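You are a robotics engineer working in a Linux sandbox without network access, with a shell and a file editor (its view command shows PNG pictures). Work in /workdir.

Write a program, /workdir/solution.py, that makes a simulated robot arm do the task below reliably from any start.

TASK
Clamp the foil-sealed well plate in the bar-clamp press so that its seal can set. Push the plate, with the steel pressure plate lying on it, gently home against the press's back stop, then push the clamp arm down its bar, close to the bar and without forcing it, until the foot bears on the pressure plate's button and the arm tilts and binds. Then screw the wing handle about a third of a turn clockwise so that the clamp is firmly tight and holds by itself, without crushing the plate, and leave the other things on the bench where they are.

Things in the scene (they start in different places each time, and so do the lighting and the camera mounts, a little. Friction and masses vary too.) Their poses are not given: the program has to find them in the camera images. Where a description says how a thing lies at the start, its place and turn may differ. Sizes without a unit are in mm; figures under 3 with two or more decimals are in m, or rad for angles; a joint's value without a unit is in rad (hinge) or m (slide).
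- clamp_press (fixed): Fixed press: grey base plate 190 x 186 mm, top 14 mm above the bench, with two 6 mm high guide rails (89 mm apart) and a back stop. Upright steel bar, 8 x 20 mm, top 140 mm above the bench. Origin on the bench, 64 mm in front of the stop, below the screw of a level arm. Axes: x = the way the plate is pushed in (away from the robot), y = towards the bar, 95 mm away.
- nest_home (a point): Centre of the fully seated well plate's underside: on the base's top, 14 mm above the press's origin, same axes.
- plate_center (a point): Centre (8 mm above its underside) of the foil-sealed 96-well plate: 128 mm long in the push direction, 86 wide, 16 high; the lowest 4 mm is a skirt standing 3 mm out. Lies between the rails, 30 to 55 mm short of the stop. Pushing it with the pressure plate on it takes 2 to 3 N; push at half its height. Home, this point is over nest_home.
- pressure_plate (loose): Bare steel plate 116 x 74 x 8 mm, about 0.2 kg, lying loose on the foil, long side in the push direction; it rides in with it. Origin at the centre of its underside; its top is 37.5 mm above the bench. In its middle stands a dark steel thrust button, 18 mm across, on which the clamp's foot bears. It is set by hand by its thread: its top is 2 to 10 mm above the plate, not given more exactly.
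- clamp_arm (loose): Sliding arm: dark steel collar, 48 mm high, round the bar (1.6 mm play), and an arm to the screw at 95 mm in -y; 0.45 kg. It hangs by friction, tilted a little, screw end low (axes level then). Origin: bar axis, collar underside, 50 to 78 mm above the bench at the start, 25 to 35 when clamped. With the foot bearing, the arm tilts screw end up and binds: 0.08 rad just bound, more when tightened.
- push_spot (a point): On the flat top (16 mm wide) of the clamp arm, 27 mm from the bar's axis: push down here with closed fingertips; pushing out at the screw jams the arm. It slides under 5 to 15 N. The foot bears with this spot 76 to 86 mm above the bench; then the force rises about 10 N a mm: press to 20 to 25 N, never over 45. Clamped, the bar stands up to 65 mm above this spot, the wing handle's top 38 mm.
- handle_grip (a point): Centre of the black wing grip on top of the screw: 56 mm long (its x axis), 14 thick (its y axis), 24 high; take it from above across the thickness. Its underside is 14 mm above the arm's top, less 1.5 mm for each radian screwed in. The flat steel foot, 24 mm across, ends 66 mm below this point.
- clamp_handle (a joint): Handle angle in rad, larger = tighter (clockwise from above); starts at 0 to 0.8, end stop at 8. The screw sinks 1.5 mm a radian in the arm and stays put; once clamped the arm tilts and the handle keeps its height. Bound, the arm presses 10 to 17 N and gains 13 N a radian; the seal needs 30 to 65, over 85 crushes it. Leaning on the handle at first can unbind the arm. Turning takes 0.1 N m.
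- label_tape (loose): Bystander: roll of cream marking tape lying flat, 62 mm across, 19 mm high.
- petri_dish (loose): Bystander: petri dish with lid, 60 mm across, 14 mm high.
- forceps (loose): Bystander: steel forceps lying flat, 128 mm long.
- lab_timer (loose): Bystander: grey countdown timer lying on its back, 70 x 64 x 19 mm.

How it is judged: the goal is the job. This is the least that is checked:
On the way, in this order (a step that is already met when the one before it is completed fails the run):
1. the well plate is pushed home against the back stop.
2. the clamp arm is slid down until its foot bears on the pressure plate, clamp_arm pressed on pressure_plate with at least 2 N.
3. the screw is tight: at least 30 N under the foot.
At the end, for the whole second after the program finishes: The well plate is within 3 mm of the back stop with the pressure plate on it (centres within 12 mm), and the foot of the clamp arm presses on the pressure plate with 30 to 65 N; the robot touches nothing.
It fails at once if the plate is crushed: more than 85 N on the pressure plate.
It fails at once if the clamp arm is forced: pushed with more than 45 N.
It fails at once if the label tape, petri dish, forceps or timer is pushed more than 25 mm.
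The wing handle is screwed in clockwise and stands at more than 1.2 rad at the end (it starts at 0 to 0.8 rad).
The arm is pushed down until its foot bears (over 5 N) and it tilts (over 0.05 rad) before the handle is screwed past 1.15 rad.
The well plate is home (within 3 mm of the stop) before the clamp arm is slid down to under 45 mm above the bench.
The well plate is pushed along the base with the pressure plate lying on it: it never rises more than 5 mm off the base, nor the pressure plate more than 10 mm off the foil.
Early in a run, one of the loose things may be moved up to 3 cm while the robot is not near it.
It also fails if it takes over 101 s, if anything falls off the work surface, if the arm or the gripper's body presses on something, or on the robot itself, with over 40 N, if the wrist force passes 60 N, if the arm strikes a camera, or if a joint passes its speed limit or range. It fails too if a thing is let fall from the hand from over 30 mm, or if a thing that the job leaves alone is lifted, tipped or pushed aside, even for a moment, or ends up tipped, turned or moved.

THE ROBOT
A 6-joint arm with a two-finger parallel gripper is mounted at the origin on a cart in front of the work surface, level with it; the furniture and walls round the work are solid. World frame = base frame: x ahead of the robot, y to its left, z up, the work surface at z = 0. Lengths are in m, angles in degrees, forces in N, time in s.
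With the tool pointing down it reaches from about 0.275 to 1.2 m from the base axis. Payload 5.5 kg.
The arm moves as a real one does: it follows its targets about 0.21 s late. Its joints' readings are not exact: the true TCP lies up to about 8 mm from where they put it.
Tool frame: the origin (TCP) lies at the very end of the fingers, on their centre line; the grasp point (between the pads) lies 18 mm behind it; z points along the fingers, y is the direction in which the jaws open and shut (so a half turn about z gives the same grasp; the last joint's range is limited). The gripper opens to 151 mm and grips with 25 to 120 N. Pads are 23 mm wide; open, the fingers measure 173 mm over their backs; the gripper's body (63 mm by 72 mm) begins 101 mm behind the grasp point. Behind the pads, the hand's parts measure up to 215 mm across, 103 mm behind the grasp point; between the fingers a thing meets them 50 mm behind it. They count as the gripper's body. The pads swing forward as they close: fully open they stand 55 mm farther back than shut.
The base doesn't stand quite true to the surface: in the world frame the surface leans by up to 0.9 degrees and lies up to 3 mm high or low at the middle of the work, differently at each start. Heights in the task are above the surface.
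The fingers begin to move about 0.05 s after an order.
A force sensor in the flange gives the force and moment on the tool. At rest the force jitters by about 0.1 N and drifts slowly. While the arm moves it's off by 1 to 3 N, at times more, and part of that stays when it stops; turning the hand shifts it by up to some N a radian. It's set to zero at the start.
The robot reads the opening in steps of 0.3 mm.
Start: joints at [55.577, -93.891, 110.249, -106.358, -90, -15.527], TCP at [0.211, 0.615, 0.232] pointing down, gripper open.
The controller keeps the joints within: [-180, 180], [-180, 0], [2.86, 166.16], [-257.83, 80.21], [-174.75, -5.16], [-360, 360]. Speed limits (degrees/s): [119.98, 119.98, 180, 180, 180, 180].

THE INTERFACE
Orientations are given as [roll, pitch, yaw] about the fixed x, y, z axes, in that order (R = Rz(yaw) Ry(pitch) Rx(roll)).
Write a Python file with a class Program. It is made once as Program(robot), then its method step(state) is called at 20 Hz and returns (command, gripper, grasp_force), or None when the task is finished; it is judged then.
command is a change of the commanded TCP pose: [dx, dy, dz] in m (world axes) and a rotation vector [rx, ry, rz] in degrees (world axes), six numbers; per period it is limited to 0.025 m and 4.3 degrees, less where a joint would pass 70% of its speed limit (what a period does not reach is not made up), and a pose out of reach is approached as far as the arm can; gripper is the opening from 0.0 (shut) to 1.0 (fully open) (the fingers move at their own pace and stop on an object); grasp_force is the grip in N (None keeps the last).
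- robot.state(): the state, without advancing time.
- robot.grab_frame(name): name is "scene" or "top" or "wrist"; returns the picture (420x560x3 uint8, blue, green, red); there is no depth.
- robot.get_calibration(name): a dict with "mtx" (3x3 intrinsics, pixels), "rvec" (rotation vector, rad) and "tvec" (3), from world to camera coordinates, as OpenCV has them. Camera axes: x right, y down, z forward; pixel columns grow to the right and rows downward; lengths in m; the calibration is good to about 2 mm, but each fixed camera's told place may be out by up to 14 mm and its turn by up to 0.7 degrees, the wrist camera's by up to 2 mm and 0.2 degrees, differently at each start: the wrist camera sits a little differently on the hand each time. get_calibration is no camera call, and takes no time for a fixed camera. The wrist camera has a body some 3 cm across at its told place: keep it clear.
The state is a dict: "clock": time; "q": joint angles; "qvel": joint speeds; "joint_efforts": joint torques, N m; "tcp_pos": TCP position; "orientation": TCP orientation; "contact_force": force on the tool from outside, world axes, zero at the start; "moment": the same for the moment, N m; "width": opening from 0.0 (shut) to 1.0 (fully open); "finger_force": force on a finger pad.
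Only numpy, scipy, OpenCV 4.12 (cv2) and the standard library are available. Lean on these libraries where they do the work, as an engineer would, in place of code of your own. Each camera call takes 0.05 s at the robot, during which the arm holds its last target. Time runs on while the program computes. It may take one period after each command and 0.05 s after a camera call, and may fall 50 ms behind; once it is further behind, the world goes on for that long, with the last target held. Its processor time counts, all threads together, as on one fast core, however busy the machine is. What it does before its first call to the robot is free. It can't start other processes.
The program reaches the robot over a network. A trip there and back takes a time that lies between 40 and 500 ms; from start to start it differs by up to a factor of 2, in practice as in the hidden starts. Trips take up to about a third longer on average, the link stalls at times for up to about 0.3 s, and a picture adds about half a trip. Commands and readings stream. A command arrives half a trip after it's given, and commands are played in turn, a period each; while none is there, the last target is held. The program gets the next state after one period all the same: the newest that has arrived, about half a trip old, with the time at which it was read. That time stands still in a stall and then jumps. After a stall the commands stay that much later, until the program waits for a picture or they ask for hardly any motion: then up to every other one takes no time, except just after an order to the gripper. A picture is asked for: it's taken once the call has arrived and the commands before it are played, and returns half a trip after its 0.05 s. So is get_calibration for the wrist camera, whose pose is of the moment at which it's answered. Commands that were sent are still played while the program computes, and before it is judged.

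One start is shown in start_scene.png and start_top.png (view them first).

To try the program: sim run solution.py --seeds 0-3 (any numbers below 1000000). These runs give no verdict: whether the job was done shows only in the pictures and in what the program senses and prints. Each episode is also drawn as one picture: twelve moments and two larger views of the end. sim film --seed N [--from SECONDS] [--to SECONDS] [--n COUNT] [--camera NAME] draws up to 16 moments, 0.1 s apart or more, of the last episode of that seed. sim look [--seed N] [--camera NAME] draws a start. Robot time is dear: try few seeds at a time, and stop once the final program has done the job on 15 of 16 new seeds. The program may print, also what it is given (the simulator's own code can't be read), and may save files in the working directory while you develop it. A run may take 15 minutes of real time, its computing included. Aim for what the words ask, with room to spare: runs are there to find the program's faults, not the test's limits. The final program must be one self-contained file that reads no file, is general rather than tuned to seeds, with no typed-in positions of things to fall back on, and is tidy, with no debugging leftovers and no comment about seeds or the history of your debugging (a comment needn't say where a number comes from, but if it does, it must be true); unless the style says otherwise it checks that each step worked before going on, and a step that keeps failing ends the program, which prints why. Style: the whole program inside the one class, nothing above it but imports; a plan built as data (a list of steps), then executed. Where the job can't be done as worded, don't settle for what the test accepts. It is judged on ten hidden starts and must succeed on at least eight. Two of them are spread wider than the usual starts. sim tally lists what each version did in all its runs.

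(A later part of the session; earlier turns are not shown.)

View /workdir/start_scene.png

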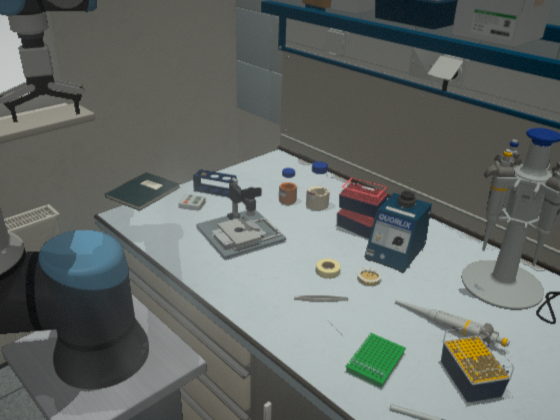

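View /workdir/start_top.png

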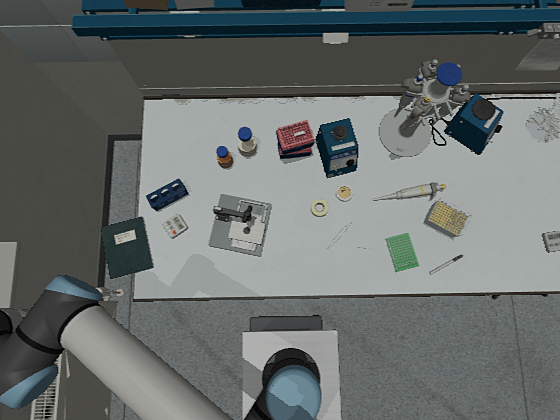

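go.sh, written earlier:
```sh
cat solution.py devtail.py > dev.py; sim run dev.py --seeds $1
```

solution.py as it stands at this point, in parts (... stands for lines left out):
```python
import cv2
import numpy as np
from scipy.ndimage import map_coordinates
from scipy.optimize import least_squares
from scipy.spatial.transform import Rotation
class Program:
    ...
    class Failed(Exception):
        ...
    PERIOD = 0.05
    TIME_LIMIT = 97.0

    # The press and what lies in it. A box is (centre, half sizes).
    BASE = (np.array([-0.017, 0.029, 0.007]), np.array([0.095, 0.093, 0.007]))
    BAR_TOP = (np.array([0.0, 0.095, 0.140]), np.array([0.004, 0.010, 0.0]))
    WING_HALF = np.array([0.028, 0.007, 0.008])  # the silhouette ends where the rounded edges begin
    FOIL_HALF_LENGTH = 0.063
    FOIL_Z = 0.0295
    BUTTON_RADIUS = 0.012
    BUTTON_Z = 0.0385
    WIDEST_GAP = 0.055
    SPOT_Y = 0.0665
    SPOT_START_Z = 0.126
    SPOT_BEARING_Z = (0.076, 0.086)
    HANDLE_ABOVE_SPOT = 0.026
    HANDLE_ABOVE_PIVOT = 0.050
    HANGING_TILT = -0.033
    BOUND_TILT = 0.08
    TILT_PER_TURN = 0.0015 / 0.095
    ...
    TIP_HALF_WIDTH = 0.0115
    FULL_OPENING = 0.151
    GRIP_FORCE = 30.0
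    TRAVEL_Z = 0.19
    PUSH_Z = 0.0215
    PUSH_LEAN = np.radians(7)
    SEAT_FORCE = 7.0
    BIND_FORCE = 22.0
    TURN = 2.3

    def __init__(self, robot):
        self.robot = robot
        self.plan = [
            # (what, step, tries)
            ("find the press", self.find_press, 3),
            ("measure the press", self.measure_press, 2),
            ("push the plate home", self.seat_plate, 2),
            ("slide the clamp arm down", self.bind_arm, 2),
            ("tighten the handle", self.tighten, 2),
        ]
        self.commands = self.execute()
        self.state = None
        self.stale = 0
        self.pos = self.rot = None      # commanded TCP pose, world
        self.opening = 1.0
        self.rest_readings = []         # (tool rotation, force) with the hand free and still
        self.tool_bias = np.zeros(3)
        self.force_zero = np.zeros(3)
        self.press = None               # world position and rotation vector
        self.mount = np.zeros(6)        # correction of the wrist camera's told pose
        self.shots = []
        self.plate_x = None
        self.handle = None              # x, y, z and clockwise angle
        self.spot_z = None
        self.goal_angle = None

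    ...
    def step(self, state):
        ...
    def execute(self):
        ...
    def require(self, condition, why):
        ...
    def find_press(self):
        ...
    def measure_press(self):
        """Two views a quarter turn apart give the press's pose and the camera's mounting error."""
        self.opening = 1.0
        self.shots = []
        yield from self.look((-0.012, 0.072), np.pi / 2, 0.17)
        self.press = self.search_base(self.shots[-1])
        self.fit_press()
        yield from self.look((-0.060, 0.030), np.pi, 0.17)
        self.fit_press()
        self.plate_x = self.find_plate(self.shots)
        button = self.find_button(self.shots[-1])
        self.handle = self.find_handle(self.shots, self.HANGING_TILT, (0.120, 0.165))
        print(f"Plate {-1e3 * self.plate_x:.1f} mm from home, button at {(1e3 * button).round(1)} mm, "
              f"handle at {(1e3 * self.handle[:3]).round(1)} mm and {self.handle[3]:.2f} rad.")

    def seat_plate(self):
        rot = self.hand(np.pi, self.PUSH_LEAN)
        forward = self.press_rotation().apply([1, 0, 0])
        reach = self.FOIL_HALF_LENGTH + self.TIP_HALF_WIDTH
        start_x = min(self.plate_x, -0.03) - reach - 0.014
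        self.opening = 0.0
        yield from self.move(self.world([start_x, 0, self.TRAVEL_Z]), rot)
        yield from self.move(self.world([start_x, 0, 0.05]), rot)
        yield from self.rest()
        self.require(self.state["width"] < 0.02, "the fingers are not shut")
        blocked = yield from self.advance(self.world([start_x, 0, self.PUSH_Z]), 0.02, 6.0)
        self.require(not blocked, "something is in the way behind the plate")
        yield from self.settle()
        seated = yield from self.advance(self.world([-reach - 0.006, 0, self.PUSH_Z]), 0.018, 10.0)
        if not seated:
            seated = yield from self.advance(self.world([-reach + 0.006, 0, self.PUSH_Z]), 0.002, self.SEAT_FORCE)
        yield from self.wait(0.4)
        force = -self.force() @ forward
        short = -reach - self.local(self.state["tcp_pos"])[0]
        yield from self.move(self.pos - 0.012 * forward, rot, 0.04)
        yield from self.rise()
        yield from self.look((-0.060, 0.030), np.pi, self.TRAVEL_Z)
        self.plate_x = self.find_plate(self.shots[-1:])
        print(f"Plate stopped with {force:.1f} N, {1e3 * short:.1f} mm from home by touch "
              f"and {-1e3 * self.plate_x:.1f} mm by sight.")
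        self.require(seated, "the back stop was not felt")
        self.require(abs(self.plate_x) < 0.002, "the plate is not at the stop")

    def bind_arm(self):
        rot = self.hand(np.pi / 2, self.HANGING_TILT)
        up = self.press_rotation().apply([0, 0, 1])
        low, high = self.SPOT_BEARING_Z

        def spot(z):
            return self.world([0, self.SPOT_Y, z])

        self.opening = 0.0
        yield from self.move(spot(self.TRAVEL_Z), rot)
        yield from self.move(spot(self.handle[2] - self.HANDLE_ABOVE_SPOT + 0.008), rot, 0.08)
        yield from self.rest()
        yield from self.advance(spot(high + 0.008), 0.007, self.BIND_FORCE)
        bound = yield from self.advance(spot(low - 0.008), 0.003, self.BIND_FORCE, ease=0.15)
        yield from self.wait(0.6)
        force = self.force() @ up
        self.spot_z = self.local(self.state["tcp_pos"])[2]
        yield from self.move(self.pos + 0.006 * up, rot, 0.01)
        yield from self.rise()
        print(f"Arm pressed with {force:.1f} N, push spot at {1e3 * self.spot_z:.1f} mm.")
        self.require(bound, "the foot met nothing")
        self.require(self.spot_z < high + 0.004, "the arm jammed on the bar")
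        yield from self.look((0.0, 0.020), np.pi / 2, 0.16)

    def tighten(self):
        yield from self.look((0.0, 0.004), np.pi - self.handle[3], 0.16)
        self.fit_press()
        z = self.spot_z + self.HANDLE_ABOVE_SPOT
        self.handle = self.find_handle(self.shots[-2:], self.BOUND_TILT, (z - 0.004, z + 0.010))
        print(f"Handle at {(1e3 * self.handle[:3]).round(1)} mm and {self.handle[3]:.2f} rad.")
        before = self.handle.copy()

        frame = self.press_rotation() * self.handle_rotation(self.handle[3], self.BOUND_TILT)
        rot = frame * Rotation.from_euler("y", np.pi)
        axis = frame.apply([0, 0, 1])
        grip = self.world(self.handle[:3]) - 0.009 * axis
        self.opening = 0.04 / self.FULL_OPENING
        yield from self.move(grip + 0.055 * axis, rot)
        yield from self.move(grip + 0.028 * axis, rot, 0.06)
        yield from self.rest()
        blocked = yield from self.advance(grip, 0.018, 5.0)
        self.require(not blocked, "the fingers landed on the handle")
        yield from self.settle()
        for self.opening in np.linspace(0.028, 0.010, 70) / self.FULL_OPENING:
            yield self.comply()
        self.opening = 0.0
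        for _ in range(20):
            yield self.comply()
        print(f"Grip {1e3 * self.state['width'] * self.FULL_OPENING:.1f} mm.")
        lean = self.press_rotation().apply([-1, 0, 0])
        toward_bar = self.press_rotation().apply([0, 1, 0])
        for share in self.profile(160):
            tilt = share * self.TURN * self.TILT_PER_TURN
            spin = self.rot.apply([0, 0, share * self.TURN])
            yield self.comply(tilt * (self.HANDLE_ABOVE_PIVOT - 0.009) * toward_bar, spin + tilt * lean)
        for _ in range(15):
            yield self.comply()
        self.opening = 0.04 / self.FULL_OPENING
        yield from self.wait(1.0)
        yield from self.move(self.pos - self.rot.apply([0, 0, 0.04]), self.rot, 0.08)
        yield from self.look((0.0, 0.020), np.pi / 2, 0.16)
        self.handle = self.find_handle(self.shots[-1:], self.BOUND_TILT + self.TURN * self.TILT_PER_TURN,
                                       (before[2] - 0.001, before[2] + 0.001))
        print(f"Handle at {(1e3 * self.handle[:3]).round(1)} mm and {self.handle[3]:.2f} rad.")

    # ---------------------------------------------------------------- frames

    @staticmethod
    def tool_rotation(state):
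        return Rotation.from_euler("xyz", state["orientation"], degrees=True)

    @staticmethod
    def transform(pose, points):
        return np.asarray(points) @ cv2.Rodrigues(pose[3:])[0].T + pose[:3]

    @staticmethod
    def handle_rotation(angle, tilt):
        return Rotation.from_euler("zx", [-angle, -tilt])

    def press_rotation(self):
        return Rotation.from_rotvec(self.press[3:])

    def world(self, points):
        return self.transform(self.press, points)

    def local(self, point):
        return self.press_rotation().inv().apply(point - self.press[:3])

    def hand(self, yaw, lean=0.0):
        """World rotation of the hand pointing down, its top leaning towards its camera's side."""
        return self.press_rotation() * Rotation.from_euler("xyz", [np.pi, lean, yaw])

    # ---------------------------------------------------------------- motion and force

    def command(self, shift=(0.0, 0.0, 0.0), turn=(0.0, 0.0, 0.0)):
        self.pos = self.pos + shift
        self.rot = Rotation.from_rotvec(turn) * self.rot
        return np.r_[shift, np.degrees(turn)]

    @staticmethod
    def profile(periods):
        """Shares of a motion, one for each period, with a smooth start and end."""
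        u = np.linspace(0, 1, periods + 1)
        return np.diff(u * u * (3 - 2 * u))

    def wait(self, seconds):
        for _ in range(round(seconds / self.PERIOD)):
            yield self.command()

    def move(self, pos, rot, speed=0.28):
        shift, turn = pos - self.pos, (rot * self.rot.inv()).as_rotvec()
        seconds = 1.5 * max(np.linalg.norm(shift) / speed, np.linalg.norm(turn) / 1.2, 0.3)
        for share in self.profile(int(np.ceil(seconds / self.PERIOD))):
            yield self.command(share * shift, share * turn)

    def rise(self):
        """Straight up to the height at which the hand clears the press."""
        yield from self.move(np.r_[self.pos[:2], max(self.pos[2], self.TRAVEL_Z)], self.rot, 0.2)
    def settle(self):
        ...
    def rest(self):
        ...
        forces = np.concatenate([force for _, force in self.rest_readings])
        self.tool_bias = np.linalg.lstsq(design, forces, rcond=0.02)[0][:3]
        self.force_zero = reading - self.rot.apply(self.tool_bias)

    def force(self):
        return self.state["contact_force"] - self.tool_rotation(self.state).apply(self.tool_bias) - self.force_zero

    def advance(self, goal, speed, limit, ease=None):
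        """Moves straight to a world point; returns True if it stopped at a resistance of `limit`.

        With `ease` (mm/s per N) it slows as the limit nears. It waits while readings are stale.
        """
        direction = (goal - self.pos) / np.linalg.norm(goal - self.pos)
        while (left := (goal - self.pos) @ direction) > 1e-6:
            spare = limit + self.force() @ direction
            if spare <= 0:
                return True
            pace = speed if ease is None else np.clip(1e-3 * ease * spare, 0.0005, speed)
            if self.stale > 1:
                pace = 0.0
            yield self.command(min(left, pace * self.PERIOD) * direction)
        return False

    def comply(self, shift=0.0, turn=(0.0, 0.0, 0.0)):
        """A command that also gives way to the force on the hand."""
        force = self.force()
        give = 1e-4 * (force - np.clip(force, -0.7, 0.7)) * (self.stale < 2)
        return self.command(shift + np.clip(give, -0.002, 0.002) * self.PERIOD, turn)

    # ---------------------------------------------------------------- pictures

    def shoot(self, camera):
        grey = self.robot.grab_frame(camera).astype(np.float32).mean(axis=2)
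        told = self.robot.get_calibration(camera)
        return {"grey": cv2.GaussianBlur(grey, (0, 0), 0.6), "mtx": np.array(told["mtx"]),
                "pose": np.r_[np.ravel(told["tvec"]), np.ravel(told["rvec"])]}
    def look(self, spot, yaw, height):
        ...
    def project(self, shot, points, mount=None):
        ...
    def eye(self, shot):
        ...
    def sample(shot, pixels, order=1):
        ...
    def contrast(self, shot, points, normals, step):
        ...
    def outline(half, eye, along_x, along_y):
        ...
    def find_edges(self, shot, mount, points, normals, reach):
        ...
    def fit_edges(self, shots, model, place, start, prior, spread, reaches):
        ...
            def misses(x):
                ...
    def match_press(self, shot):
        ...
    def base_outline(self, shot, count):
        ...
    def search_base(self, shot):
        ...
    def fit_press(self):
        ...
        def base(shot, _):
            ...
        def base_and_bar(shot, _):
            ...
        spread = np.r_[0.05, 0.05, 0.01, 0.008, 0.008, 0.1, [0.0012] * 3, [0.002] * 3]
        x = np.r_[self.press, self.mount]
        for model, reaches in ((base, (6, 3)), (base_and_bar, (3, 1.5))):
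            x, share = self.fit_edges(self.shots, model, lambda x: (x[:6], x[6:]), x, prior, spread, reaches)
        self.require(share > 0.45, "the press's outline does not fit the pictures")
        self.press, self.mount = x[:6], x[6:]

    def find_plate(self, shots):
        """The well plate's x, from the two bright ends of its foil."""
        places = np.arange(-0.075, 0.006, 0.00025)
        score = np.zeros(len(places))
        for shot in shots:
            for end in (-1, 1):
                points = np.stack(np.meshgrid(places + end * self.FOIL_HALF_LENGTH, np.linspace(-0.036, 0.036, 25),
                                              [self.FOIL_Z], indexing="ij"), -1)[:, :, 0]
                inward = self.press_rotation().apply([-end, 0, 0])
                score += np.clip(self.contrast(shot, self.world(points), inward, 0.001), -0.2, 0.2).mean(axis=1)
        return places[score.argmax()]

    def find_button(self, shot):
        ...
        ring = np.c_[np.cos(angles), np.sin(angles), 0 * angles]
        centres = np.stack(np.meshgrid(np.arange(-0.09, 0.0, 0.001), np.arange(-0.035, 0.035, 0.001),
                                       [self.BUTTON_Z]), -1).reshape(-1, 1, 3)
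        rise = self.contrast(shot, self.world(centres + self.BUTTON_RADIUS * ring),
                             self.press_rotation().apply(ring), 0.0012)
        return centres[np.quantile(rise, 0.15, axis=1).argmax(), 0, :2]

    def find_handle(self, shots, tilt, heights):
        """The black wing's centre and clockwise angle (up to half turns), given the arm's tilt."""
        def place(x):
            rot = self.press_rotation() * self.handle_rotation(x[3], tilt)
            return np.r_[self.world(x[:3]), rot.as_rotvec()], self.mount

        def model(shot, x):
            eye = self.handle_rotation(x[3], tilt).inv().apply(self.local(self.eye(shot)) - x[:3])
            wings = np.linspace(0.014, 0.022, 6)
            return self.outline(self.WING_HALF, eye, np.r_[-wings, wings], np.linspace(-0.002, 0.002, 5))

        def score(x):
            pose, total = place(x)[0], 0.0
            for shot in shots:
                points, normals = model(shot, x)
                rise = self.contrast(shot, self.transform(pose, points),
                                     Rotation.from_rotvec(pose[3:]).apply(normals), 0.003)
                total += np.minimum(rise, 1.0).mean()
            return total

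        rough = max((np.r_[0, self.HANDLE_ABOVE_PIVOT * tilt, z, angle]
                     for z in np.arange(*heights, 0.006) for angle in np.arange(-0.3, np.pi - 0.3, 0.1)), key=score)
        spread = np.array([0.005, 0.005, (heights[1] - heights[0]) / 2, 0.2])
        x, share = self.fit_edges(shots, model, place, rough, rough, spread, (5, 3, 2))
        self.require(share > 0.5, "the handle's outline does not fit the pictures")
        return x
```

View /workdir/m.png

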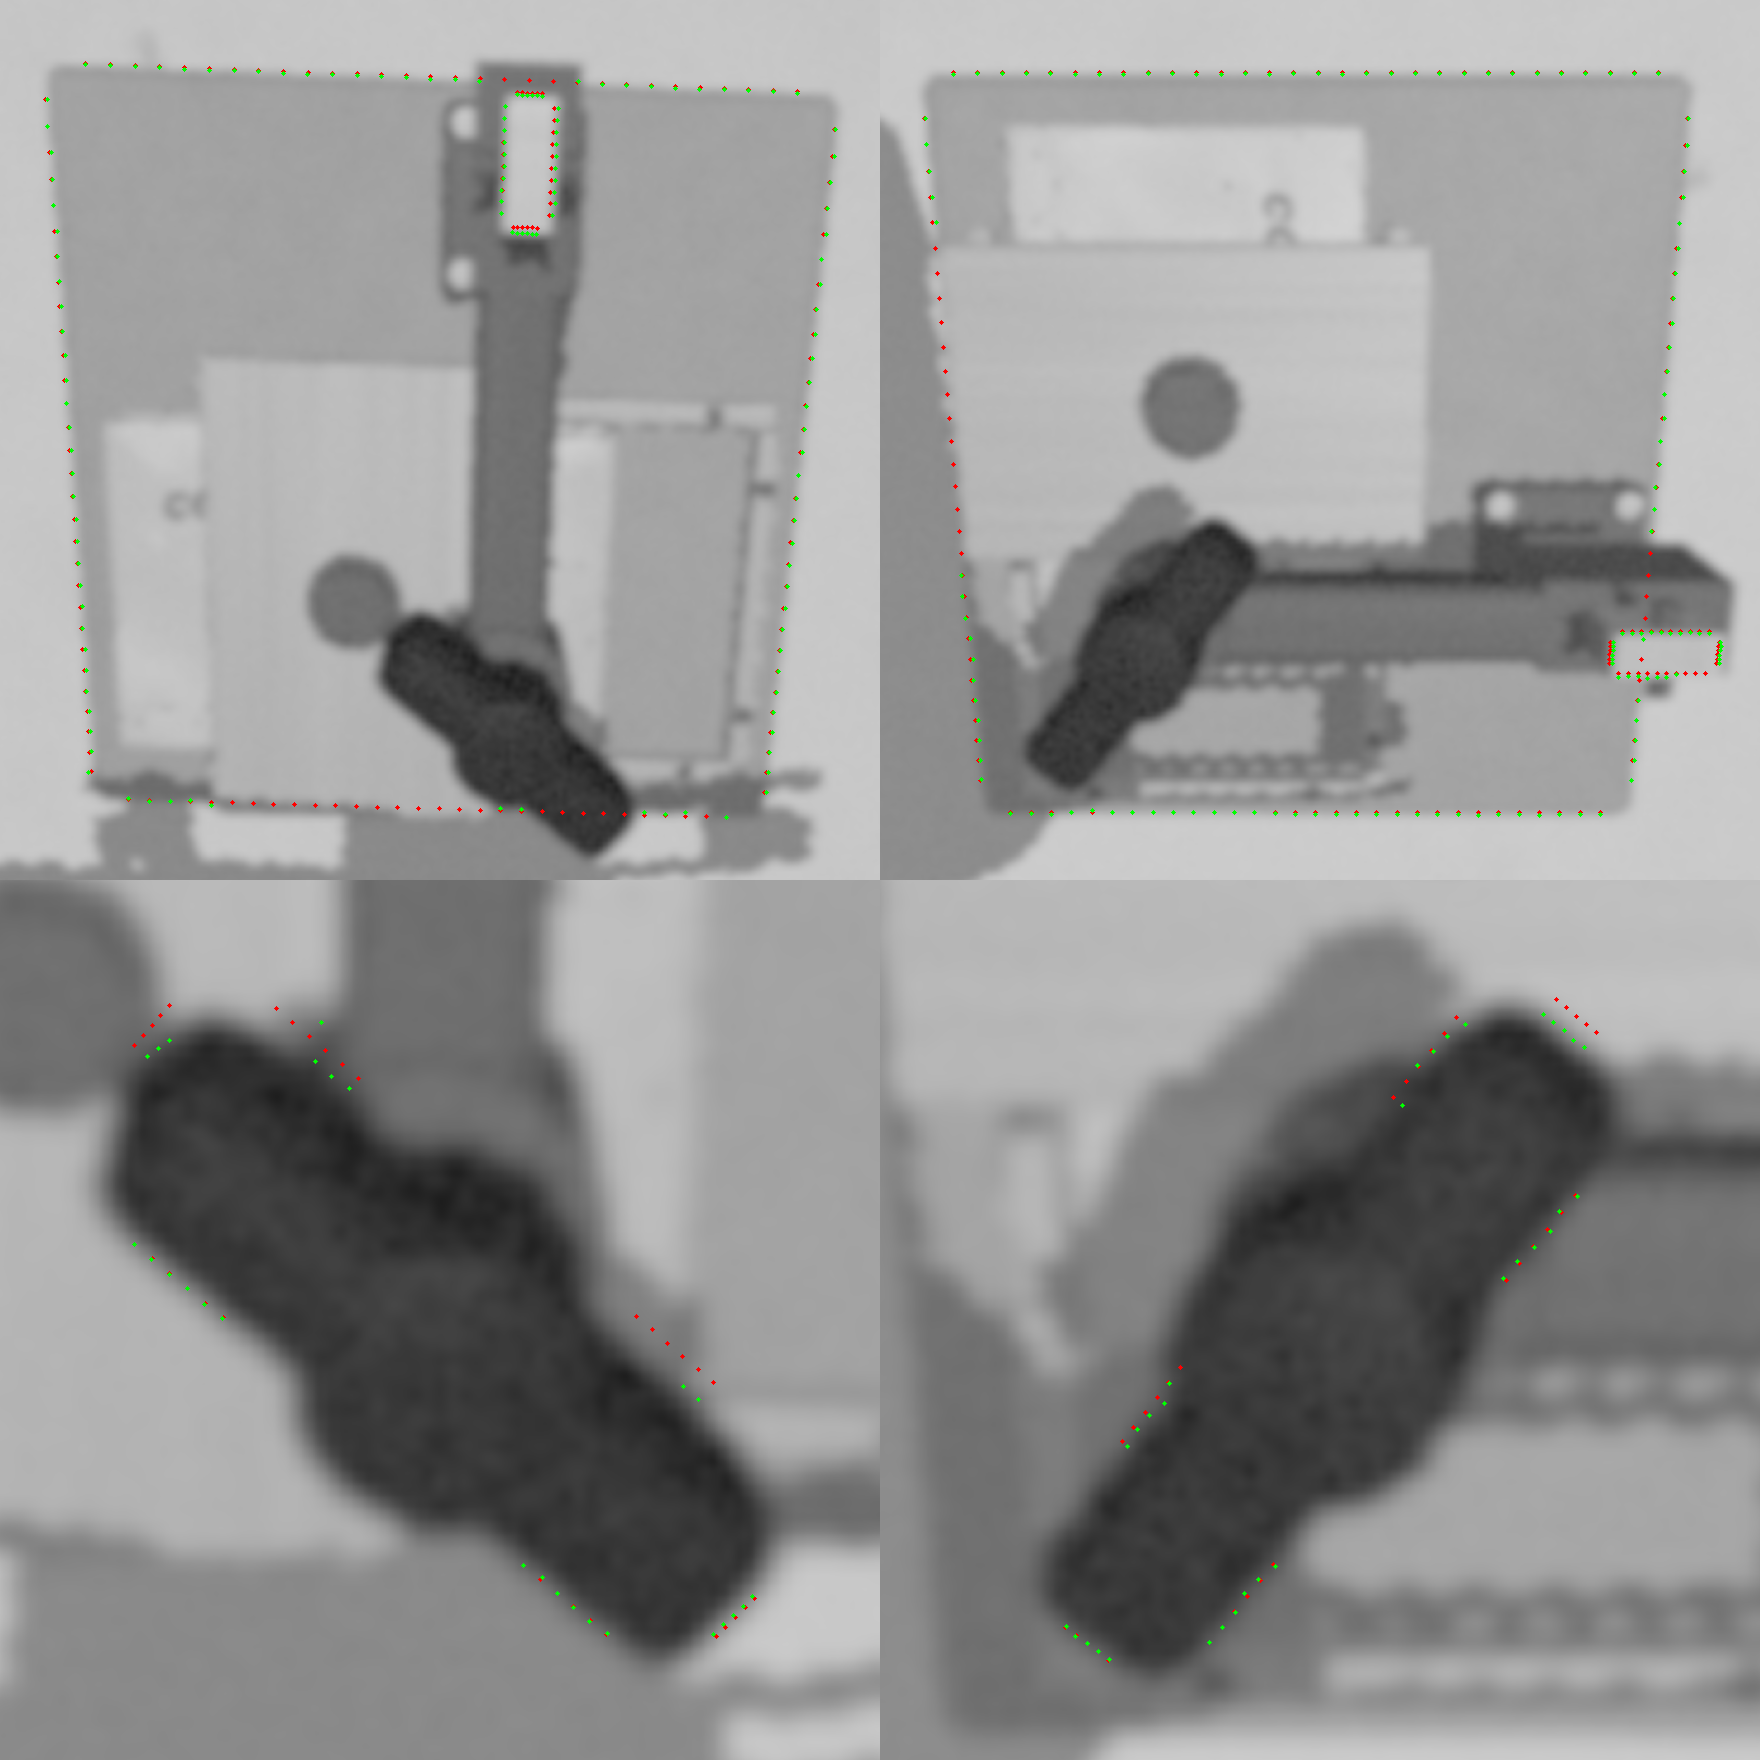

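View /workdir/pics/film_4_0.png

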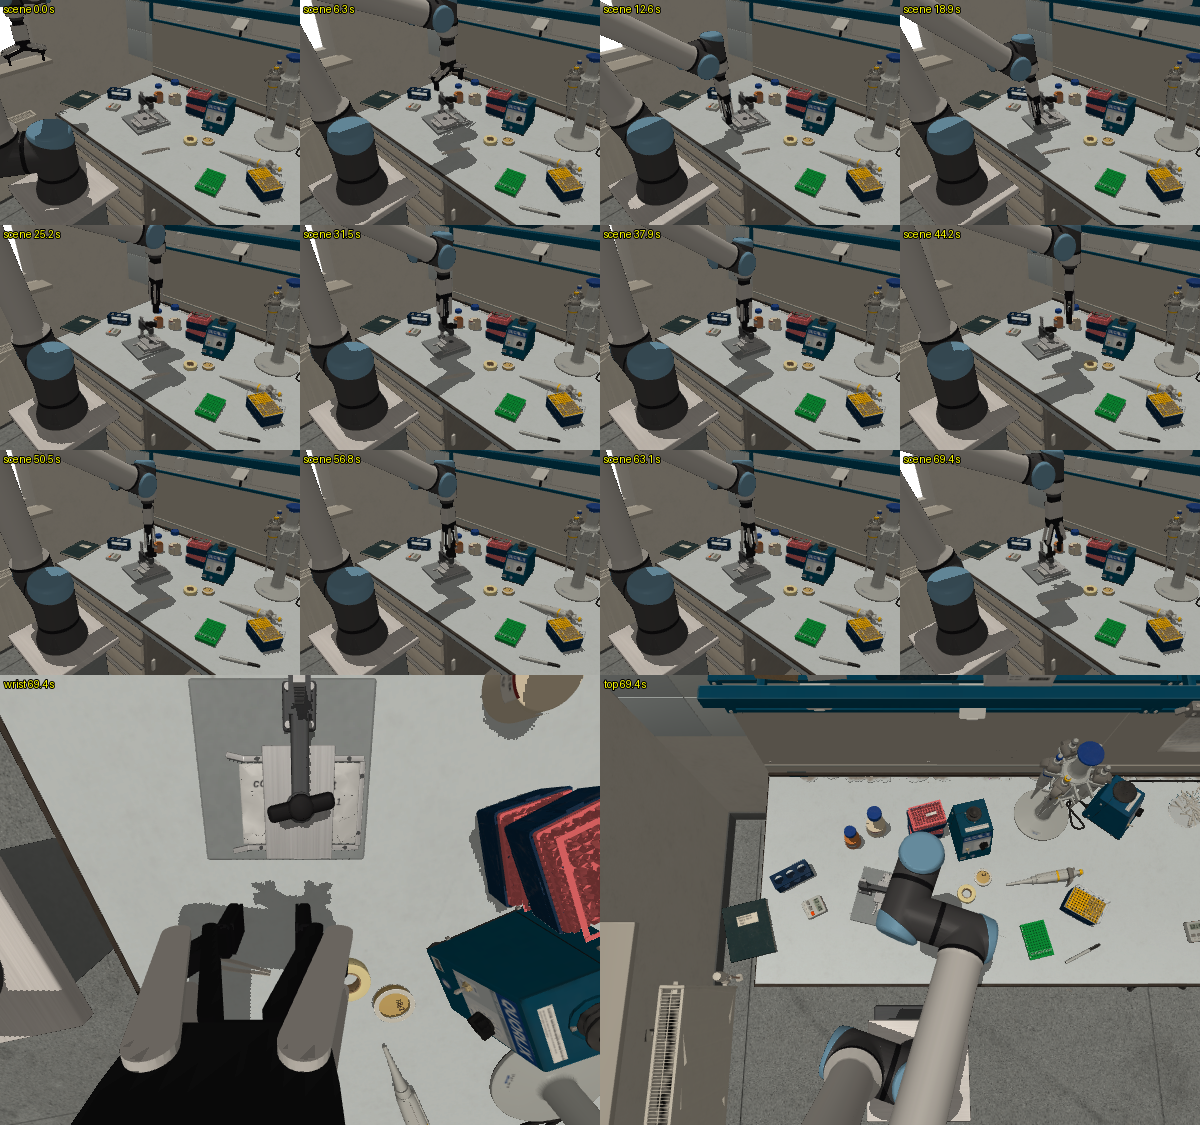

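```bash
cd /workdir; python3 - <<'E'
s=open('solution.py').read()
def rep(a,b):
    global s
    assert s.count(a)==1,a
    s=s.replace(a,b)
def between(a,b,new):
    global s
    i=s.index(a);j=s.index(b,i);s=s[:i]+new+s[j:]
between("    WIDEST_GAP","    def __init__",'''    BUTTON_TOLERANCE = 0.012
    SPOT_Y = 0.069
    SPOT_BEARING_Z = (0.076, 0.086)
    SCREW_LEAD = 0.0015             # per radian
    ARM_LENGTH = 0.095
    HANDLE_ABOVE_ARM = 0.026        # at handle angle 0
    HANDLE_ABOVE_PIVOT = 0.050      # the arm tilts about the middle of its collar
    HANGING_TILT = -0.04            # screw end up is positive
    BOUND_TILT = 0.04

    # The hand and how it is used.
    TIP_HALF_WIDTH = 0.0115
    FULL_OPENING = 0.151
    CLEAR_OPENING = 0.040
    PAD_ADVANCE = 0.12              # pads' forward swing per unit of closing, near the handle's width
    GRIP_FORCE = 30.0
    TRAVEL_Z = 0.19
    PUSH_Z = 0.0215
    PUSH_LEAN = 0.12
    PRESS_LEAN = 0.08
    SEAT_FORCE = 6.0
    BIND_FORCE = 23.0
    TURN = 2.4
    COMPLIANCE = 7e-5               # m/s per N

''')
rep("    BUTTON_RADIUS = 0.012\n","    BUTTON_RADIUS = 0.012           # its flange\n")
rep("        self.spot_z = None\n        self.goal_angle = None\n","        self.bound_handle = None        # the same, as seen with the arm just bound\n        self.eye_offset = None          # wrist camera's place in the tool frame\n")
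between("    def bind_arm","    # ---------------------------------------------------------------- frames",'''    def bind_arm(self):
        """The hand leans towards the bar, so that only the near edge of the fingertips bears on the arm."""
        rot = self.hand(np.pi / 2, self.PRESS_LEAN)
        up = self.press_rotation().apply([0, 0, 1])
        edge = rot.apply([self.TIP_HALF_WIDTH, 0, 0])
        low, high = self.SPOT_BEARING_Z

        def spot(z):
            return self.world([0, self.SPOT_Y, z]) - edge

        self.opening = 0.0
        yield from self.move(spot(self.TRAVEL_Z), rot)
        yield from self.move(spot(self.handle[2] - self.handle_above_spot(self.HANGING_TILT) + 0.007), rot, 0.08)
        yield from self.rest()
        yield from self.advance(spot(high + 0.005), 0.007, 18.0)
        held = 0.0
        while held < 1.0 and self.local(self.pos + edge)[2] > low - 0.008:
            held += self.PERIOD * (self.force() @ up > self.BIND_FORCE - 2)
            yield self.comply(wanted=self.BIND_FORCE * up)
        force = self.force() @ up
        spot_z = self.local(self.state["tcp_pos"] + edge)[2]
        yield from self.move(self.pos + 0.004 * up, rot, 0.008)
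        yield from self.rise()
        print(f"Arm pressed with {force:.1f} N, push spot at {1e3 * spot_z:.1f} mm.")
        self.require(held > 0, "the foot met nothing")
        if spot_z > high + 0.004:
            self.handle[2] = spot_z + self.handle_above_spot(self.HANGING_TILT)
            raise self.Failed("the arm jammed on the bar")

        hanging_y = self.HANDLE_ABOVE_PIVOT * self.HANGING_TILT
        self.handle[2] = spot_z + self.handle_above_spot(self.BOUND_TILT)
        self.bound_handle = self.handle.copy()
        yield from self.look_at_handle(self.BOUND_TILT)
        tilted = (self.handle[1] - hanging_y) / self.HANDLE_ABOVE_PIVOT
        print(f"Arm tilted by {tilted:.3f} rad.")
        self.require(tilted > 0.05, "the arm did not tilt and bind")
        self.bound_handle = self.handle.copy()

    def tighten(self):
        start = self.bound_handle
        yield from self.grip_handle()
        yield from self.turn_handle(start[3] + self.TURN - self.handle[3])
        yield from self.release_handle()
        yield from self.look_at_handle(self.arm_tilt())
        turned = self.handle[3] - start[3]
        gained = (self.handle[1] - start[1]) / self.HANDLE_ABOVE_PIVOT
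        expected = self.arm_tilt() - self.BOUND_TILT
        self.plate_x = self.find_plate(self.shots[-1:])
        print(f"Handle turned by {turned:.2f} rad; arm tilted {gained:.3f} rad more, {expected:.3f} expected; "
              f"plate {-1e3 * self.plate_x:.1f} mm from home.")
        self.require(turned > self.TURN - 0.3, "the handle slipped in the fingers")

    # ---------------------------------------------------------------- the handle

    def handle_above_spot(self, tilt):
        return self.HANDLE_ABOVE_ARM - self.SCREW_LEAD * self.handle[3] + self.SPOT_Y * tilt

    def arm_tilt(self):
        """The tilt that a bound arm has at the handle's present angle."""
        return self.BOUND_TILT + (self.handle[3] - self.bound_handle[3]) * self.SCREW_LEAD / self.ARM_LENGTH

    def look_at_handle(self, tilt):
        """Measures the handle from straight above, always from the same place so that errors cancel."""
        yield from self.look((0.0, 0.003), np.pi - self.first_angle, 0.16)
        z, angle = self.handle[2:]
        self.handle = self.find_handle(self.shots[-1:], tilt, (z - 0.0002, z + 0.0002), angle)

    def grip_handle(self):
        frame = self.press_rotation() * self.handle_rotation(self.handle[3], self.arm_tilt())
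        rot = frame * Rotation.from_euler("y", np.pi)
        axis = frame.apply([0, 0, 1])
        grip = self.world(self.handle[:3]) - 0.009 * axis
        self.opening = self.CLEAR_OPENING / self.FULL_OPENING
        yield from self.move(grip + 0.055 * axis, rot, 0.2)
        yield from self.move(grip + 0.028 * axis, rot, 0.06)
        yield from self.rest()
        blocked = yield from self.advance(grip, 0.018, 4.0)
        self.require(not blocked, "the fingers landed on the handle")
        yield from self.settle()
        closing = 0.00015
        for width in np.arange(0.028, 0.018, -closing):
            self.opening = width / self.FULL_OPENING
            yield self.comply(self.PAD_ADVANCE * closing * axis)
        self.opening = 0.0
        for _ in range(20):
            yield self.comply()
        if self.state["width"] * self.FULL_OPENING < 0.008 or self.state["finger_force"] < self.GRIP_FORCE / 2:
            yield from self.release_handle()
            raise self.Failed("the fingers did not get hold of the handle")

    def turn_handle(self, angle):
        """Turns about the screw's axis, which leans towards the bar as the arm is loaded."""
        press = self.press_rotation()
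        for share in self.profile(int(20 + 50 * abs(angle))):
            for _ in range(10):
                if np.linalg.norm(self.force()) > 10:
                    yield self.comply()
            tilt = share * angle * self.SCREW_LEAD / self.ARM_LENGTH
            shift = press.apply([0, tilt * (self.HANDLE_ABOVE_PIVOT - 0.009), 0])
            yield self.comply(shift, self.rot.apply([0, 0, share * angle]) + press.apply([-tilt, 0, 0]))
        for _ in range(12):
            yield self.comply()
        self.handle[3] += angle

    def release_handle(self):
        self.opening = self.CLEAR_OPENING / self.FULL_OPENING
        for _ in range(40):
            yield self.command()
            if self.state["width"] > 0.9 * self.opening:
                break
        yield from self.move(self.pos - self.rot.apply([0, 0, 0.05]), self.rot, 0.1)

''')
rep('''    def advance(self, goal, speed, limit, ease=None):
        """Moves straight to a world point; returns True if it stopped at a resistance of `limit`.

        With `ease` (mm/s per N) it slows as the limit nears. It waits while readings are stale.
        """''','''    def advance(self, goal, speed, limit):
        """Moves straight to a world point, waiting while readings are stale; True if `limit` N stopped it."""''')
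between("            spare = limit","        return False",'''            if -self.force() @ direction > limit:
                return True
            yield self.command(min(left, speed * self.PERIOD) * (self.stale < 2) * direction)
''')
between("    def comply","    # ---------------------------------------------------------------- pictures",'''    def comply(self, shift=0.0, turn=(0.0, 0.0, 0.0), wanted=0.0):
        """A command that also gives way until the force on the hand is the wanted one."""
        excess = self.force() - wanted
        give = self.COMPLIANCE * (excess - np.clip(excess, -0.5, 0.5)) * (self.stale < 2)
        return self.command(shift + np.clip(give, -0.002, 0.002) * self.PERIOD, turn)

''')
rep("def find_handle(self, shots, tilt, heights):","def find_handle(self, shots, tilt, heights, near):")
rep('''centre and clockwise angle (up to half turns), given the arm's tilt."""''','''centre and its clockwise angle within a quarter turn of `near`."""''')
rep("for z in np.arange(*heights, 0.006) for angle in np.arange(-0.3, np.pi - 0.3, 0.1))","for z in np.arange(*heights, 0.006) for angle in near + np.arange(-1.5, 1.6, 0.1))")
rep("self.HANGING_TILT, (0.120, 0.165))\n","self.HANGING_TILT, (0.112, 0.165), 0.4)\n        self.first_angle = self.handle[3]\n")
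rep("        self.eye_offset = None ","        self.first_angle = None\n        self.eye_offset = None ")
rep("[-reach - 0.006, 0, self.PUSH_Z]), 0.018, 10.0)","[-reach - 0.003, 0, self.PUSH_Z]), 0.015, 9.0)")
rep("0.002, self.SEAT_FORCE","0.0015, self.SEAT_FORCE")
rep("reach = self.FOIL_HALF_LENGTH + self.TIP_HALF_WIDTH","reach = self.FOIL_HALF_LENGTH + self.TIP_HALF_WIDTH")
rep("[-reach - 0.003,","[-reach - 0.004,")
open('solution.py','w').write(s)
E
cat > pull.py <<'E'

_C=Program
class Program(_C):
    TIME_LIMIT=100
    def pull(s,F):
        ax=-s.rot.apply([0,0,1]); p0=s.pos.copy(); out=[]
        for k in range(400):
            f=s.force(); out.append((round(float((s.state['tcp_pos']-p0)@ax*1e3),2),round(float((s.pos-p0)@ax*1e3),2),round(float(-f@ax),1)))
            if -f@ax>F or (s.pos-p0)@ax>0.012: break
            lat=f-(f@ax)*ax
            yield s.command(0.0012*0.05*ax+lat*7e-5*0.05)
        print('PULL',out[::3])
        yield from s.move(p0,s.rot,0.004)
    def turn_handle(s,a):
        s.GRIP_FORCE=70
        for _ in range(30): yield s.comply()
        yield from s.pull(22)
        for _ in range(10): yield s.comply()
        yield from super().turn_handle(a)
        yield from s.pull(52)
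E
cat solution.py devtail.py pull.py > dev.py; sim run dev.py --seeds 1
```

```text
seed 1: ran (85.54 s, 0.84 s of it while the program computed)
  peaks (forces smoothed over 0.04 s; joint_speed as a share of its limit): {'wrist_N': 53.66, 'joint_speed': 0.4}
  printed:
    Press near [0.56  0.109], match 0.70.
       fit 5.075 [570.3, 84.9, -7.1, -1.4, 1.7, 224.2, 0.0, -0.0, 0.1, -0.0, -0.1, -0.0] 0.8
       fit 5.075 [570.4, 84.8, -7.4, 2.7, 3.5, 225.0, 0.0, -0.0, 0.1, 0.2, -0.2, -0.1] 0.72
       fit 8.4417 [571.4, 86.5, -7.3, -1.8, 4.7, 223.3, -1.0, 0.8, 0.4, -0.8, -1.2, -0.3] 0.86
       fit 8.4417 [571.5, 86.5, -7.2, 0.2, 18.1, 222.9, -0.5, 1.1, 0.5, 0.0, -2.1, -0.7] 0.83
       fit 8.4417 [0.2, -1.6, 131.2, 115.5] 0.88
    Plate 3.7 mm from home, button at [-44.   0.] mm, handle at [  0.2  -1.6 131.2] mm and 0.12 rad.
    Plate stopped with 10.3 N, -1.5 mm from home by touch and -1.5 mm by sight.
    Arm pressed with 21.2 N, push spot at 84.7 mm.
       fit 47.95 [2.1, 2.2, 113.1, 88.4] 1.0
    Arm tilted by 0.083 rad.
    PULL [(0.17, 0.0, -1.9), (0.18, 0.18, -1.8), (0.21, 0.36, -0.8), (0.25, 0.54, 0.6), (0.31, 0.72, 2.6), (0.37, 0.9, 4.4), (0.44, 1.08, 6.3), (0.5, 1.26, 7.6), (0.56, 1.44, 8.8), (0.63, 1.62, 10.1), (0.7, 1.8, 11.1), (0.8, 1.98, 12.2), (0.91, 2.16, 13.1), (1.0, 2.34, 13.6), (1.12, 2.52, 14.6), (1.22, 2.7, 15.2), (1.32, 2.88, 16.4), (1.42, 3.06, 17.1), (1.53, 3.24, 18.0), (1.62, 3.42, 18.9), (1.73, 3.6, 20.1), (1.83, 3.78, 20.5), (1.94, 3.96, 21.4)]
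    PULL [(-0.15, 0.0, 0.2), (-0.15, 0.18, 0.5), (-0.13, 0.36, 1.5), (-0.1, 0.54, 3.4), (-0.05, 0.72, 5.7), (0.0, 0.9, 8.8), (0.05, 1.08, 10.9), (0.1, 1.26, 13.2), (0.14, 1.44, 15.4), (0.19, 1.62, 17.2), (0.24, 1.8, 19.4), (0.29, 1.98, 22.0), (0.34, 2.16, 23.6), (0.39, 2.34, 25.8), (0.43, 2.52, 27.2), (0.49, 2.7, 27.9), (0.53, 2.88, 30.0), (0.58, 3.06, 31.8), (0.62, 3.24, 32.7), (0.69, 3.42, 33.2), (0.74, 3.6, 34.5), (0.79, 3.78, 36.2), (0.84, 3.96, 37.6), (0.9, 4.14, 39.1), (0.95, 4.32, 40.7), (1.01, 4.5, 42.2), (1.07, 4.68, 43.8), (1.12, 4.86, 45.0), (1.19, 5.04, 46.7), (1.25, 5.22, 48.2), (1.31, 5.4, 49.5), (1.38, 5.58, 51.0)]
       fit 83.6083 [-0.1, 3.7, 112.9, 2484.3] 1.0
    Handle turned by 2.40 rad; arm tilted 0.030 rad more, 0.038 expected; plate -0.5 mm from home.
    Done after 83.6 s.
    log 1799219967806
seed 1 drawn, picture: /workdir/pics/film_5_1.png
1 run
```

```bash
cd /workdir; cat > ed.py <<'E'
s=open('solution.py').read()
def rep(a,b):
    global s
    assert s.count(a)==1,a
    s=s.replace(a,b)
def between(a,b,new):
    global s
    i=s.index(a);j=s.index(b,i);s=s[:i]+new+s[j:]
def save(): open('solution.py','w').write(s)
E
python3 - <<'E'
from ed import *
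between("        self.plate_x = self.find_plate(self.shots)\n","    def seat_plate",'''        self.button = self.find_button(self.shots[-1])
        plate_x = self.find_plate(self.shots, self.button[0])
        self.handle = self.find_handle(self.shots, self.HANGING_TILT, (0.112, 0.165), 0.4)
        self.first_angle = self.handle[3]
        off_centre = np.linalg.norm(self.button - [plate_x, 0])
        print(f"Plate {-1e3 * plate_x:.1f} mm from home, button {1e3 * off_centre:.1f} mm off its centre, "
              f"handle {1e3 * self.handle[2]:.0f} mm high at {self.handle[3]:.2f} rad.")

''')
rep("min(self.plate_x, -0.03) - reach - 0.014","min(self.button[0], -self.WIDEST_GAP) - reach - 0.008")
rep("    BUTTON_TOLERANCE = 0.012\n","    WIDEST_GAP = 0.055\n")
rep("        self.plate_x = None\n","        self.button = None              # x, y before the push\n")
between("        self.plate_x = self.find_plate(self.shots[-1:])\n        print(f\"Plate stopped","    def bind_arm",'''        gap = -self.find_plate(self.shots[-1:], 0.0)
        print(f"Plate stopped with {force:.1f} N, {1e3 * short:.1f} mm from home by touch "
              f"and {1e3 * gap:.1f} mm by sight.")
        self.require(seated, "the back stop was not felt")
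        self.require(min(short, gap) < 0.002, "the plate stuck short of the stop")

''')
between("    def tighten","    # ---------------------------------------------------------------- the handle",'''    def tighten(self):
        """The clamp's force is judged by the turn, as far as the arm's growing tilt bears it out."""
        yield from self.grip_handle()
        yield from self.turn_handle(self.turn_left)
        yield from self.release_handle()
        yield from self.look_at_handle(self.arm_tilt())
        turned = self.handle[3] - self.bound_handle[3]
        tilted = (self.handle[1] - self.bound_handle[1]) / self.HANDLE_ABOVE_PIVOT
        self.turn_left = self.TURN - min(turned, (max(tilted, 0.0) + self.TILT_DOUBT) / self.TILT_PER_RADIAN)
        print(f"Handle turned by {turned:.2f} rad, arm tilted {tilted:.3f} rad further.")
        self.require(self.turn_left < 0.3, "the handle slipped in the fingers or the arm on its bar")

    def check_plate(self):
        gap = -self.find_plate(self.shots[-1:], 0.0)
        print(f"Clamped plate {1e3 * gap:.1f} mm from home.")
        self.require(gap < 0.003, "the plate has left the stop")
        yield from self.wait(self.PERIOD)

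''')
rep('''self.tighten, 2),
''','''self.tighten, 2),
            ("confirm that the plate is still home", self.check_plate, 1),
''')
rep("    ARM_LENGTH = 0.095\n","")
rep("    BOUND_TILT = 0.04\n","    BOUND_TILT = 0.04\n    TILT_PER_RADIAN = 0.0125        # further tilt of a bound arm as the handle is turned\n    TILT_DOUBT = 0.011              # allowance on the tilt seen by the camera\n")
rep("self.bound_handle[3]) * self.SCREW_LEAD / self.ARM_LENGTH","self.bound_handle[3]) * self.TILT_PER_RADIAN")
rep("angle * self.SCREW_LEAD / self.ARM_LENGTH","angle * self.TILT_PER_RADIAN")
rep("        self.first_angle = None\n","        self.first_angle = None\n        self.turn_left = self.TURN\n")
rep("        self.bound_handle = self.handle.copy()\n        yield from","        yield from")
rep('''    def find_plate(self, shots):
        """The well plate's x, from the two bright ends of its foil."""
        places = np.arange(-0.075, 0.006, 0.00025)''','''    def find_plate(self, shots, near):
        """The well plate's x, from the two bright ends of its foil."""
        places = np.arange(near - 0.018, min(near + 0.018, 0.004), 0.00025)''')
save()
E
sh go.sh 2-5
```

```text
seed 2: ran (75.68 s, 0.84 s of it while the program computed)
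  peaks (forces smoothed over 0.04 s; joint_speed as a share of its limit): {'wrist_N': 21.57, 'joint_speed': 0.47}
  printed:
    Press near [0.576 0.113], match 0.70.
       fit 5.1333 [563.6, 106.2, -6.1, -0.6, -0.5, -208.0, -0.0, -0.0, 0.1, -0.0, 0.0, 0.0] 0.8
       fit 5.1333 [563.6, 106.1, -6.4, 4.4, 1.1, -208.2, -0.0, -0.0, 0.1, 0.3, -0.1, -0.0] 0.84
       fit 8.6333 [563.0, 107.8, -6.3, 2.0, 2.9, -208.4, 0.5, 1.0, 0.5, -1.0, 0.7, 0.2] 0.75
       fit 8.6333 [562.7, 108.4, -6.6, 4.2, 5.6, -208.1, 0.0, 2.1, 0.9, 0.7, 2.6, 1.0] 0.78
       fit 8.6333 [0.1, -2.4, 131.2, 771.5] 0.9
    Plate 40.2 mm from home, button 0.2 mm off its centre, handle 131 mm high at 0.77 rad.
    Plate stopped with 10.2 N, -1.3 mm from home by touch and -0.0 mm by sight.
    Arm pressed with 21.3 N, push spot at 82.6 mm.
       fit 51.4917 [1.0, 2.4, 110.0, 764.0] 1.0
    Arm tilted by 0.088 rad.
       fit 73.5917 [0.1, 3.8, 109.8, 3125.3] 1.0
    Handle turned by 2.36 rad, arm tilted 0.027 rad further.
    Clamped plate 0.2 mm from home.
    Done after 74.2 s.
    log 1799220172240
seed 3: ran (77.58 s, 0.76 s of it while the program computed)
  peaks (forces smoothed over 0.04 s; joint_speed as a share of its limit): {'wrist_N': 21.59, 'joint_speed': 0.41}
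  printed:
    Press near [0.627 0.029], match 0.71.
       fit 5.625 [629.3, 37.3, -6.8, -0.7, 1.3, 40.3, -0.0, -0.0, 0.1, -0.0, -0.1, -0.0] 0.71
       fit 5.625 [629.0, 37.4, -7.1, 0.0, -5.8, 39.3, -0.0, -0.0, 0.1, 0.0, 0.3, 0.1] 0.77
       fit 9.1917 [629.2, 37.9, -7.1, -0.2, -0.2, 39.2, -0.0, 0.3, 0.2, -0.4, -0.1, -0.0] 0.76
       fit 9.1917 [629.2, 38.0, -7.2, -1.0, -5.7, 39.3, -0.2, 0.5, 0.3, 0.0, 0.2, 0.1] 0.81
       fit 9.1917 [-0.1, -2.4, 140.5, 228.4] 0.99
    Plate 60.7 mm from home, button 11.7 mm off its centre, handle 140 mm high at 0.23 rad.
    Plate stopped with 10.6 N, -1.3 mm from home by touch and -0.0 mm by sight.
    Arm pressed with 21.7 N, push spot at 83.0 mm.
       fit 53.4167 [1.4, 2.1, 111.2, 211.2] 1.0
    Arm tilted by 0.082 rad.
       fit 75.6 [0.6, 3.7, 111.0, 2566.7] 1.0
    Handle turned by 2.36 rad, arm tilted 0.031 rad further.
    Clamped plate 0.2 mm from home.
    Done after 76.1 s.
    log 1799220172134
seed 4: ran (71.64 s, 0.88 s of it while the program computed)
  peaks (forces smoothed over 0.04 s; joint_speed as a share of its limit): {'wrist_N': 21.7, 'joint_speed': 0.47}
  printed:
    Press near [0.528 0.14 ], match 0.74.
       fit 4.7917 [536.5, 133.6, -5.6, -2.0, 3.1, -209.6, -0.0, -0.0, 0.1, -0.1, -0.2, -0.1] 0.79
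       fit 4.7917 [536.9, 133.7, -5.7, -6.1, 13.8, -209.9, -0.0, -0.0, 0.1, -0.4, -0.8, -0.3] 0.84
       fit 8.1917 [536.6, 133.9, -5.5, -2.1, 6.6, -209.4, 0.0, 0.2, 0.2, -0.2, -0.2, -0.1] 0.86
       fit 8.1917 [536.6, 134.0, -5.3, -7.9, 14.4, -209.6, 0.3, 0.5, 0.3, 0.3, -0.8, -0.3] 0.88
       fit 8.1917 [0.0, -2.3, 145.2, 772.7] 0.96
    Plate 39.7 mm from home, button 0.3 mm off its centre, handle 145 mm high at 0.77 rad.
    Plate stopped with 10.3 N, -1.1 mm from home by touch and -0.5 mm by sight.
    Arm pressed with 21.1 N, push spot at 87.7 mm.
       fit 47.7667 [0.6, 2.2, 115.1, 768.3] 1.0
    Arm tilted by 0.084 rad.
       fit 69.6583 [-0.3, 3.5, 114.9, 3131.5] 0.94
    Handle turned by 2.36 rad, arm tilted 0.026 rad further.
    Clamped plate 0.7 mm from home.
    Done after 70.2 s.
    log 1799220172166
seed 5: ran (78.28 s, 0.88 s of it while the program computed)
  peaks (forces smoothed over 0.04 s; joint_speed as a share of its limit): {'wrist_N': 21.55, 'joint_speed': 0.43}
  printed:
    Press near [0.53  0.084], match 0.73.
       fit 5.1333 [533.0, 81.0, -6.9, -0.6, 0.3, -111.6, -0.0, -0.0, 0.1, -0.0, -0.0, -0.0] 0.66
       fit 5.1333 [533.5, 81.0, -8.3, 8.0, 6.2, -110.6, 0.0, -0.0, 0.1, 0.5, -0.4, -0.1] 0.76
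       fit 8.575 [532.2, 80.4, -7.8, 2.6, 2.9, -110.1, 0.7, -0.5, -0.1, 0.8, 0.8, 0.2] 0.75
       fit 8.575 [532.2, 80.4, -8.0, 6.7, 9.0, -109.9, 0.6, -0.1, 0.1, 2.0, 1.0, 0.3] 0.8
       fit 8.575 [0.1, -2.8, 143.7, 317.8] 0.91
    Plate 70.0 mm from home, button 18.0 mm off its centre, handle 144 mm high at 0.32 rad.
    Plate stopped with 11.4 N, -1.3 mm from home by touch and -0.3 mm by sight.
    Arm pressed with 21.5 N, push spot at 82.2 mm.
       fit 54.0 [1.9, 2.1, 110.2, 288.7] 1.0
    Arm tilted by 0.082 rad.
       fit 76.3667 [0.9, 3.6, 110.0, 2656.6] 1.0
    Handle turned by 2.37 rad, arm tilted 0.029 rad further.
    Clamped plate 0.7 mm from home.
    Done after 76.8 s.
    log 1799220172370
seed 2 drawn, picture: /workdir/pics/film_9_2.png
seed 3 drawn, picture: /workdir/pics/film_9_3.png
seed 4 drawn, picture: /workdir/pics/film_9_4.png
seed 5 drawn, picture: /workdir/pics/film_9_5.png
4 run
```

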